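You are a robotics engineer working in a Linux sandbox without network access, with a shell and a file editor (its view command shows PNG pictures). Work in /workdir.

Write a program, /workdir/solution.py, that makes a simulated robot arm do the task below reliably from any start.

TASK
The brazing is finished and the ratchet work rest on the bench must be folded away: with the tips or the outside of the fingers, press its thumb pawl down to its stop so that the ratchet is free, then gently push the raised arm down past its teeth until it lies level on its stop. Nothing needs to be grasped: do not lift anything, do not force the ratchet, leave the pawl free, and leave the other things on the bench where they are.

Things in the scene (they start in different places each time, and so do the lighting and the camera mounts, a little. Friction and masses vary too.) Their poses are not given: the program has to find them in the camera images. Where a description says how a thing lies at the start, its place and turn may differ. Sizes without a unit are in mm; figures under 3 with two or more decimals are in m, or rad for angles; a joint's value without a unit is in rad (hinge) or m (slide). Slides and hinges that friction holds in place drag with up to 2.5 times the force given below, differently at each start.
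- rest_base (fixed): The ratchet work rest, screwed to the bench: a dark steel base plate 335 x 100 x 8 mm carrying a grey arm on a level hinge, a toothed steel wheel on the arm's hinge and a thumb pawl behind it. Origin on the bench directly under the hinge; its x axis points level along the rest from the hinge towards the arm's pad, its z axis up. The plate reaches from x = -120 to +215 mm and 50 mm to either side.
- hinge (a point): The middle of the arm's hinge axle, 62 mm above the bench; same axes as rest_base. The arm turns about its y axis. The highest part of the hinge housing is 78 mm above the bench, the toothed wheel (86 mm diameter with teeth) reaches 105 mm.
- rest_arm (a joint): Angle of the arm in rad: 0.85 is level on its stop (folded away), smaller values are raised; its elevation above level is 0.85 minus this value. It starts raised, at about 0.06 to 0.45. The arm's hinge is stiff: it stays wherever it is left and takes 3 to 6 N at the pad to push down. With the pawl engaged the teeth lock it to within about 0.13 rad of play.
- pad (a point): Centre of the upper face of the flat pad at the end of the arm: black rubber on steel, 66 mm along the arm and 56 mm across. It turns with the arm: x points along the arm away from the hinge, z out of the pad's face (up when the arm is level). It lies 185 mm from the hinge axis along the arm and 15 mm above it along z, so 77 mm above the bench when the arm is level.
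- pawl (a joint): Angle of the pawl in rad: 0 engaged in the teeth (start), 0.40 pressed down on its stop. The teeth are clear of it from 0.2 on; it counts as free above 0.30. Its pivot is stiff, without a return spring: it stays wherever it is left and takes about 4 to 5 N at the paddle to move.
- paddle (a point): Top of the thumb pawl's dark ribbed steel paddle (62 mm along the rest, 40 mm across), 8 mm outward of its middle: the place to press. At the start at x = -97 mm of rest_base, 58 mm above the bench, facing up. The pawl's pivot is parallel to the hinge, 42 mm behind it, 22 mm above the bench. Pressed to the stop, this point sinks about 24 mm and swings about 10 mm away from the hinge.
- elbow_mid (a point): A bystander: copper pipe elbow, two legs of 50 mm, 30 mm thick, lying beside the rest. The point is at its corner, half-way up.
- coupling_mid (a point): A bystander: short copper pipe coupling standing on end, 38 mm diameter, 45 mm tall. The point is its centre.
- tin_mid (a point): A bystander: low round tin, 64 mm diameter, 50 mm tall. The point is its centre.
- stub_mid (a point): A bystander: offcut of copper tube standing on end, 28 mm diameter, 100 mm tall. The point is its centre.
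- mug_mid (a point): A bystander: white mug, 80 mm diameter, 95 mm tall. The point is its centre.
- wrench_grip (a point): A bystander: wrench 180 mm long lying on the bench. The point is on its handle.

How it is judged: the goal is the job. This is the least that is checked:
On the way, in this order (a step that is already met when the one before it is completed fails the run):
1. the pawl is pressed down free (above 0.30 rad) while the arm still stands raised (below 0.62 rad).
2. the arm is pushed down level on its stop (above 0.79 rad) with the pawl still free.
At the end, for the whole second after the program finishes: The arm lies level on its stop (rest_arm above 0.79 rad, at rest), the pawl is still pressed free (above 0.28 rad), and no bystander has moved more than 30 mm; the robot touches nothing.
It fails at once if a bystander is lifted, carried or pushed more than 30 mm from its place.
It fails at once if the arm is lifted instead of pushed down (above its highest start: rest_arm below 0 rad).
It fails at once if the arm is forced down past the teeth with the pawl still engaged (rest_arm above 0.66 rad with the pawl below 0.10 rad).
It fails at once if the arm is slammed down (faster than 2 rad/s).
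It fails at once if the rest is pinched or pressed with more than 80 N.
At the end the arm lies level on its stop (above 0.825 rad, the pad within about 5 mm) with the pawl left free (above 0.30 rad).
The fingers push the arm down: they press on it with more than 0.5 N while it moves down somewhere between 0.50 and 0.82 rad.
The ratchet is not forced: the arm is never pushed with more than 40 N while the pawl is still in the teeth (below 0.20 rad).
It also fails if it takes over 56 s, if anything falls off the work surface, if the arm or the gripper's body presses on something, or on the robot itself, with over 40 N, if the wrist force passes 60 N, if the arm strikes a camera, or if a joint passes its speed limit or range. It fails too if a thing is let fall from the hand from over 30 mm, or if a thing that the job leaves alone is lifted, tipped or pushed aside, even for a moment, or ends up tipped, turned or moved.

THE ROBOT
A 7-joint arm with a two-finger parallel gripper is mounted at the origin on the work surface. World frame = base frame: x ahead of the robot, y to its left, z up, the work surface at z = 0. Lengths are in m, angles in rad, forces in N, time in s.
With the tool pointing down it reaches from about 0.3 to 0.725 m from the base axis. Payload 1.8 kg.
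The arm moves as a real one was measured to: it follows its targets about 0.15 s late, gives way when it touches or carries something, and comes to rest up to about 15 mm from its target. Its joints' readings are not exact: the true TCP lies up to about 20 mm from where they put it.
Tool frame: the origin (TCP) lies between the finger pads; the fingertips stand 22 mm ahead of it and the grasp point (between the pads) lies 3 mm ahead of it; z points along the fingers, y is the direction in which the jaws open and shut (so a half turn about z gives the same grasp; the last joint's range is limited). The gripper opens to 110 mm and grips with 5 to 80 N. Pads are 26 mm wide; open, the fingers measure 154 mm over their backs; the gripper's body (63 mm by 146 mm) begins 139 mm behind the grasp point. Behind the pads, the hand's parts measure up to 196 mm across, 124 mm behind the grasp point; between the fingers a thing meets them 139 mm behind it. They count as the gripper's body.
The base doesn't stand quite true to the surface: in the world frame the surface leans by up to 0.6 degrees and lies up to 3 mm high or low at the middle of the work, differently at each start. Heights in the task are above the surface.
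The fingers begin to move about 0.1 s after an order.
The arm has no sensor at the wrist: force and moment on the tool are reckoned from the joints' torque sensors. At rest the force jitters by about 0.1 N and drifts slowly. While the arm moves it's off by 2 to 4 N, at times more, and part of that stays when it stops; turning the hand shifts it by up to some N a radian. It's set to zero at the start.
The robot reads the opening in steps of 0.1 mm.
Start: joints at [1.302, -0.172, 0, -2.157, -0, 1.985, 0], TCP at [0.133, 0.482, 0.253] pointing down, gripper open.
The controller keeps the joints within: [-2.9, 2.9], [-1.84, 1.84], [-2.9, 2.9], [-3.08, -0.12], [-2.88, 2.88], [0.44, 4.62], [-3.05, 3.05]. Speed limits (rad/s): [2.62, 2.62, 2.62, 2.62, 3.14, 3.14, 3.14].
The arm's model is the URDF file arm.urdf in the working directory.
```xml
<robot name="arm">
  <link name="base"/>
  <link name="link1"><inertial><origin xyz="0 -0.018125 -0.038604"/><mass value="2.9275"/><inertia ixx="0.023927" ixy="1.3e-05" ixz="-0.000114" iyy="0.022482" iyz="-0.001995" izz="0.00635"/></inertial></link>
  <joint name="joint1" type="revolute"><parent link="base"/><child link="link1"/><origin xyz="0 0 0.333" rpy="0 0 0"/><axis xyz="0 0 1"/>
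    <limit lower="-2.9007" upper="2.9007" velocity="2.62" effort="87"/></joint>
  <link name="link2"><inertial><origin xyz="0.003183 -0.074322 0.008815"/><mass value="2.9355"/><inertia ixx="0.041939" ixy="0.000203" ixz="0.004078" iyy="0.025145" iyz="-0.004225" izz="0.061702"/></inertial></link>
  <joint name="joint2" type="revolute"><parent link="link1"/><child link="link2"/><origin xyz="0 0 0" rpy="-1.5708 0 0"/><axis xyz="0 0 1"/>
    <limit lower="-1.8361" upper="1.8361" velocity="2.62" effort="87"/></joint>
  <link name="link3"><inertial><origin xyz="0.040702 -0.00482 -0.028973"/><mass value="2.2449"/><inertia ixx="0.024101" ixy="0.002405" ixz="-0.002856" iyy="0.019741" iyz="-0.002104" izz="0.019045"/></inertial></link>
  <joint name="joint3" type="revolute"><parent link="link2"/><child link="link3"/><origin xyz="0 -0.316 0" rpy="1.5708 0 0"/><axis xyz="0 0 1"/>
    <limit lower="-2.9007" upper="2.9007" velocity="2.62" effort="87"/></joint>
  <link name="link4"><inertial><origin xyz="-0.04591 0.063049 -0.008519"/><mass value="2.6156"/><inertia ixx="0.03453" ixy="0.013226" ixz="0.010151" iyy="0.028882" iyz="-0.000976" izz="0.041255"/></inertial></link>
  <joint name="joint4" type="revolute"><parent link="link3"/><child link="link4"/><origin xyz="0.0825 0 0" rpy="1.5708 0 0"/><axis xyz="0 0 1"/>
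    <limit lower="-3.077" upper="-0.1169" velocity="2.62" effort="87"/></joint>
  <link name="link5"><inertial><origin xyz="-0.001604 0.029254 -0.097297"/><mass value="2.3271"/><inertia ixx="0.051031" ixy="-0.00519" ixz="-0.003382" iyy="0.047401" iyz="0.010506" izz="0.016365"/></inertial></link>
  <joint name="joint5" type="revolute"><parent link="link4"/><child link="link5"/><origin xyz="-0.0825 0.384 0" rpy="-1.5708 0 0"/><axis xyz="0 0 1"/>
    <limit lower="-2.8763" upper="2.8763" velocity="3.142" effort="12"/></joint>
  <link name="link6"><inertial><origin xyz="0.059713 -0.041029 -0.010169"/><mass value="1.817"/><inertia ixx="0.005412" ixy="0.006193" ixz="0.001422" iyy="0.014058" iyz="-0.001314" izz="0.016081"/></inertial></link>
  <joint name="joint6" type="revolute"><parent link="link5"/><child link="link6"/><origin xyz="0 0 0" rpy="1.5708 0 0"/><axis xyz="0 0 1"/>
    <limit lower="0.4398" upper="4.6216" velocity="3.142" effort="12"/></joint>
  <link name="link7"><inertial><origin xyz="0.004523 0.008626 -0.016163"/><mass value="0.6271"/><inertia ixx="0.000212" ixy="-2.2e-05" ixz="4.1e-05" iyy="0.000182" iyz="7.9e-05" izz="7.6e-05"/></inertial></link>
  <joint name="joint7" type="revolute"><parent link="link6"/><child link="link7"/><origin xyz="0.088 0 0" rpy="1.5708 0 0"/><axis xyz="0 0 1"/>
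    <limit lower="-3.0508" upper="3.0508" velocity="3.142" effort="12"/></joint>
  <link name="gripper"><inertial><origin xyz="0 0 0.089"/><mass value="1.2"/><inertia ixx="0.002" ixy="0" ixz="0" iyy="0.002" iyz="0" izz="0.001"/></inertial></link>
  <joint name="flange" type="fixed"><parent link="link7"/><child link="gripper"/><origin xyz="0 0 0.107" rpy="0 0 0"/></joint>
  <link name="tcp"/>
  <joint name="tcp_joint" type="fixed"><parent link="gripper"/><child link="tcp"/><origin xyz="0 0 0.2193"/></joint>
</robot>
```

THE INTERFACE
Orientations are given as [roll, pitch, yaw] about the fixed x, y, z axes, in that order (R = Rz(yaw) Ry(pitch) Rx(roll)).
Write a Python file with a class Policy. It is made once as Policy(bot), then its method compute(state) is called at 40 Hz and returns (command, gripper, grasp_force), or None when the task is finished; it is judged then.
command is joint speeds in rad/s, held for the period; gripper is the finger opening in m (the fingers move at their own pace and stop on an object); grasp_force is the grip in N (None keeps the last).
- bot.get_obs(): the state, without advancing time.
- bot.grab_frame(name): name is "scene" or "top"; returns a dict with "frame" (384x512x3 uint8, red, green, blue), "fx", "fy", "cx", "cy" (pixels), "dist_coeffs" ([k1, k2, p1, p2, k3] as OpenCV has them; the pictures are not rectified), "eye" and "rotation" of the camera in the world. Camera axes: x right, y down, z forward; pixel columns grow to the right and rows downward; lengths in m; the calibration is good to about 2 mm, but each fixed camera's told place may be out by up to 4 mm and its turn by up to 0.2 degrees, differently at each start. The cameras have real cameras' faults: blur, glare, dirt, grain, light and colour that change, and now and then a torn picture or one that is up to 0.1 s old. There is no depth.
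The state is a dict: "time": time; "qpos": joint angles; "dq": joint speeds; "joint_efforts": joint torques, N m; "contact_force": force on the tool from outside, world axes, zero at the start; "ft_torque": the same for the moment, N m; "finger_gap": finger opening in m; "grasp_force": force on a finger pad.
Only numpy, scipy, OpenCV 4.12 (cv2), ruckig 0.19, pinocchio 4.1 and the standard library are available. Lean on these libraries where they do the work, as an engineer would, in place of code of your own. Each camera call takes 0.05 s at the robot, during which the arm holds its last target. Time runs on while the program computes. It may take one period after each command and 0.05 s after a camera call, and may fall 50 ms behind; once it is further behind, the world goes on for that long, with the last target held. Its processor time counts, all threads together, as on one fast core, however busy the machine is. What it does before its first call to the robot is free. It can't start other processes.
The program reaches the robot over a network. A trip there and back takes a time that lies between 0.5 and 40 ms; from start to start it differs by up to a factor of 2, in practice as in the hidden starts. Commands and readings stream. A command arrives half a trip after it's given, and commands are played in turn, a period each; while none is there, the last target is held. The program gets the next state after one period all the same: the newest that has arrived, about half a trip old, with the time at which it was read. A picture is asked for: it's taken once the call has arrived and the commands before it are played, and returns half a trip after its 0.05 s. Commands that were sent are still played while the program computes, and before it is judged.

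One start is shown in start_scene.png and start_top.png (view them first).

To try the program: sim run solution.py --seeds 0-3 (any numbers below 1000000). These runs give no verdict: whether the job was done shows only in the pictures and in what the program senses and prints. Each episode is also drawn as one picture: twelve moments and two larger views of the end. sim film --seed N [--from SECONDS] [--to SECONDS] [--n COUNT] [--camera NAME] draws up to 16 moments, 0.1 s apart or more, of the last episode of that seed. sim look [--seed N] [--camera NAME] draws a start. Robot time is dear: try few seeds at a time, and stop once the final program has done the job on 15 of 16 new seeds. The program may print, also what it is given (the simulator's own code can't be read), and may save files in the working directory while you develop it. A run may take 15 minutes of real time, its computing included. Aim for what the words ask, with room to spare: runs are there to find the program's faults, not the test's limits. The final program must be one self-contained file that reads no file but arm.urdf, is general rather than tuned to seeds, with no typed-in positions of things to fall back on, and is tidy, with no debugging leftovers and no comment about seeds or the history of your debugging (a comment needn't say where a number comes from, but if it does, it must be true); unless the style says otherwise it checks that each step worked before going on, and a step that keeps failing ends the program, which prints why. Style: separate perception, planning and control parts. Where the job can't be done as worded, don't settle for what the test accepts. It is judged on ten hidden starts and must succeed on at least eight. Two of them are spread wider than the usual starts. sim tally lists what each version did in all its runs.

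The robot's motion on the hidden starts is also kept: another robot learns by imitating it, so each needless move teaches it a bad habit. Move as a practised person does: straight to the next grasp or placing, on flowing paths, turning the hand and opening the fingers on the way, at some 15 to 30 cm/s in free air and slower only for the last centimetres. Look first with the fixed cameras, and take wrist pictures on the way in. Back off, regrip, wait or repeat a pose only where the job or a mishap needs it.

View /workdir/start_scene.png

View /workdir/start_top.png

```bash
cd /workdir; ls -la; sim --help; sim run --help; sim look --help; sim film --help; cat arm.urdf | head -5; nproc; python3 -c "import matplotlib; print(matplotlib.__version__)"
```

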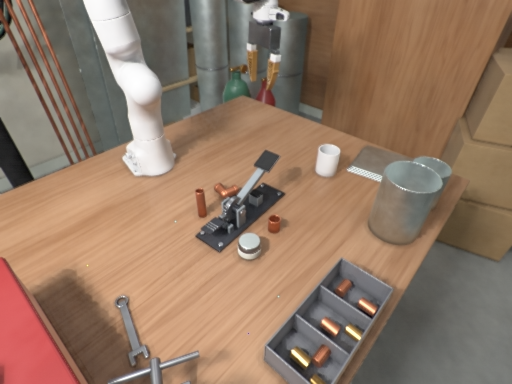

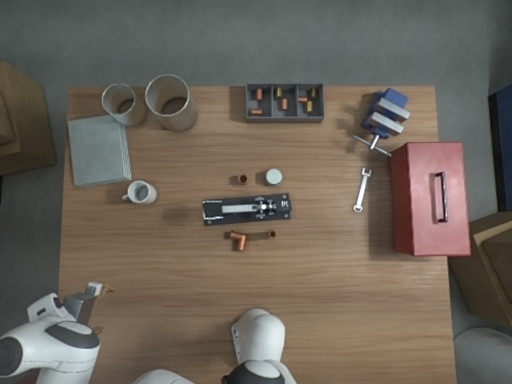

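```text
total 448
drwxr-xr-x  3 agent agent   4096 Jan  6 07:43 .
drwxr-xr-x 23 root  root    4096 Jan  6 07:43 ..
-rw-r--r--  1 agent agent   3548 Jan  1  1970 arm.urdf
drwxr-xr-x  2 agent agent   4096 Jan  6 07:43 pics
-rw-r--r--  1 agent agent 239530 Jan  1  1970 start_scene.png
-rw-r--r--  1 agent agent 199975 Jan  1  1970 start_top.png
usage: sim [-h] {run,look,film,tally} ...

positional arguments:
  {run,look,film,tally}

options:
  -h, --help            show this help message and exit
usage: sim run [-h] [--seeds SEEDS] [--film] program

positional arguments:
  program

options:
  -h, --help     show this help message and exit
  --seeds SEEDS
  --film
usage: sim look [-h] [--seed SEED] [--camera CAMERA]

options:
  -h, --help       show this help message and exit
  --seed SEED
  --camera CAMERA
usage: sim film [-h] [--seed SEED] [--from START] [--to STOP] [--n N]
                [--camera CAMERA]

options:
  -h, --help       show this help message and exit
  --seed SEED
  --from START
  --to STOP
  --n N
  --camera CAMERA
<robot name="arm">
  <link name="base"/>
  <link name="link1"><inertial><origin xyz="0 -0.018125 -0.038604"/><mass value="2.9275"/><inertia ixx="0.023927" ixy="1.3e-05" ixz="-0.000114" iyy="0.022482" iyz="-0.001995" izz="0.00635"/></inertial></link>
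  <joint name="joint1" type="revolute"><parent link="base"/><child link="link1"/><origin xyz="0 0 0.333" rpy="0 0 0"/><axis xyz="0 0 1"/>
    <limit lower="-2.9007" upper="2.9007" velocity="2.62" effort="87"/></joint>
4
Traceback (most recent call last):
  File "<string>", line 1, in <module>
    import matplotlib; print(matplotlib.__version__)
    ^^^^^^^^^^^^^^^^^
ModuleNotFoundError: No module named 'matplotlib'
```

```bash
cd /workdir; sim look --seed 1; sim look --seed 2 --camera top; ls pics; mkdir -p data; cat > grab.py <<'E'
import numpy as np, pickle, time, os
class Policy:
    def __init__(s,bot):
        s.bot=bot
    def compute(s,st):
        fr={n:[s.bot.grab_frame(n) for _ in range(4)] for n in('scene','top')}
        n=len(os.listdir('/workdir/data'))
        pickle.dump((fr,st),open('/workdir/data/g%03d_%d.pkl'%(n,os.getpid()),'wb'))
        for k in fr: print(k,{a:b for a,b in fr[k][0].items() if a!='frame'})
        print(st)
        return None
E
sim run grab.py --seeds 0-1; ls data pics
```

```text
picture: /workdir/pics/look_1.png
picture: /workdir/pics/look_2.png
look_1.png
look_2.png
seed 0: ran (1.88 s)
  peaks (forces smoothed over 0.04 s; joint_speed as a share of its limit): {'wrist_N': 0.06, 'joint_speed': 0.0}
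  printed:
    scene {'fx': 312.04, 'fy': 311.72800000000007, 'cx': 257.044, 'cy': 192.276, 'dist_coeffs': array([-5.334e-02,  6.130e-02,  9.000e-05,  2.300e-04, -2.032e-02]), 'eye': array([ 0.95312898, -0.51028408,  0.71827123]), 'rotation': array([-2.27819343, -0.004836  ,  0.70001353])}
    top {'fx': 342.1653333333333, 'fy': 342.1653333333333, 'cx': 255.5, 'cy': 191.5, 'dist_coeffs': array([-0.05,  0.06,  0.  ,  0.  ,  0.  ]), 'eye': array([ 3.59136966e-01, -7.99187429e-04,  1.30176515e+00]), 'rotation': array([-3.00100838,  0.00361413, -1.57669937])}
    {'time': 0.0, 'qpos': array([ 1.30198629e+00, -1.69824109e-01,  2.62059967e-05, -2.15604733e+00,
           -1.87321488e-07,  1.98534784e+00,  2.56750819e-05]), 'dq': array([-0.00146164, -0.00095681, -0.00154871, -0.00077455,  0.00065982,
            0.00191336,  0.00029023]), 'joint_efforts': array([-8.13697165e-02, -2.76546319e+01, -1.97881236e-01,  2.51072406e+01,
            7.37576829e-01,  2.57219068e+00, -4.04149189e-03]), 'contact_force': array([0., 0., 0.]), 'ft_torque': array([-0.00189183, -0.0012237 , -0.00284561]), 'grasp_force': 0.0, 'finger_gap': 0.11055799999999999}
seed 1: ran (1.87 s)
  peaks (forces smoothed over 0.04 s; joint_speed as a share of its limit): {'wrist_N': 0.06, 'joint_speed': 0.0}
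  printed:
    scene {'fx': 312.04, 'fy': 311.72800000000007, 'cx': 257.044, 'cy': 192.276, 'dist_coeffs': array([-5.334e-02,  6.130e-02,  9.000e-05,  2.300e-04, -2.032e-02]), 'eye': array([ 0.96055878, -0.5279041 ,  0.67864025]), 'rotation': array([-2.23005860e+00, -1.22854283e-04,  6.79419308e-01])}
    top {'fx': 342.1653333333333, 'fy': 342.1653333333333, 'cx': 255.5, 'cy': 191.5, 'dist_coeffs': array([-0.05,  0.06,  0.  ,  0.  ,  0.  ]), 'eye': array([0.35483426, 0.01698914, 1.32303549]), 'rotation': array([-3.00061417e+00,  1.81661901e-03, -1.59086140e+00])}
    {'time': 0.0, 'qpos': array([ 1.30200273e+00, -1.69794884e-01,  3.14798028e-06, -2.15606085e+00,
            4.41083853e-06,  1.98540293e+00, -6.76146011e-06]), 'dq': array([-0.0013575 ,  0.00011189,  0.00201539,  0.00136509,  0.00108934,
            0.00118375,  0.0002834 ]), 'joint_efforts': array([-2.50465862e-01, -2.73844152e+01, -3.82404696e-01,  2.52071753e+01,
            7.63249122e-01,  2.61192104e+00, -4.87341663e-03]), 'contact_force': array([0., 0., 0.]), 'ft_torque': array([ 0.00280807, -0.00642474,  0.00190083]), 'grasp_force': 0.0, 'finger_gap': 0.11055799999999999}
2 run
data:
g000_1015.pkl
g001_1014.pkl

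pics:
look_1.png
look_2.png
```

View /workdir/pics/look_1.png

View /workdir/pics/look_2.png

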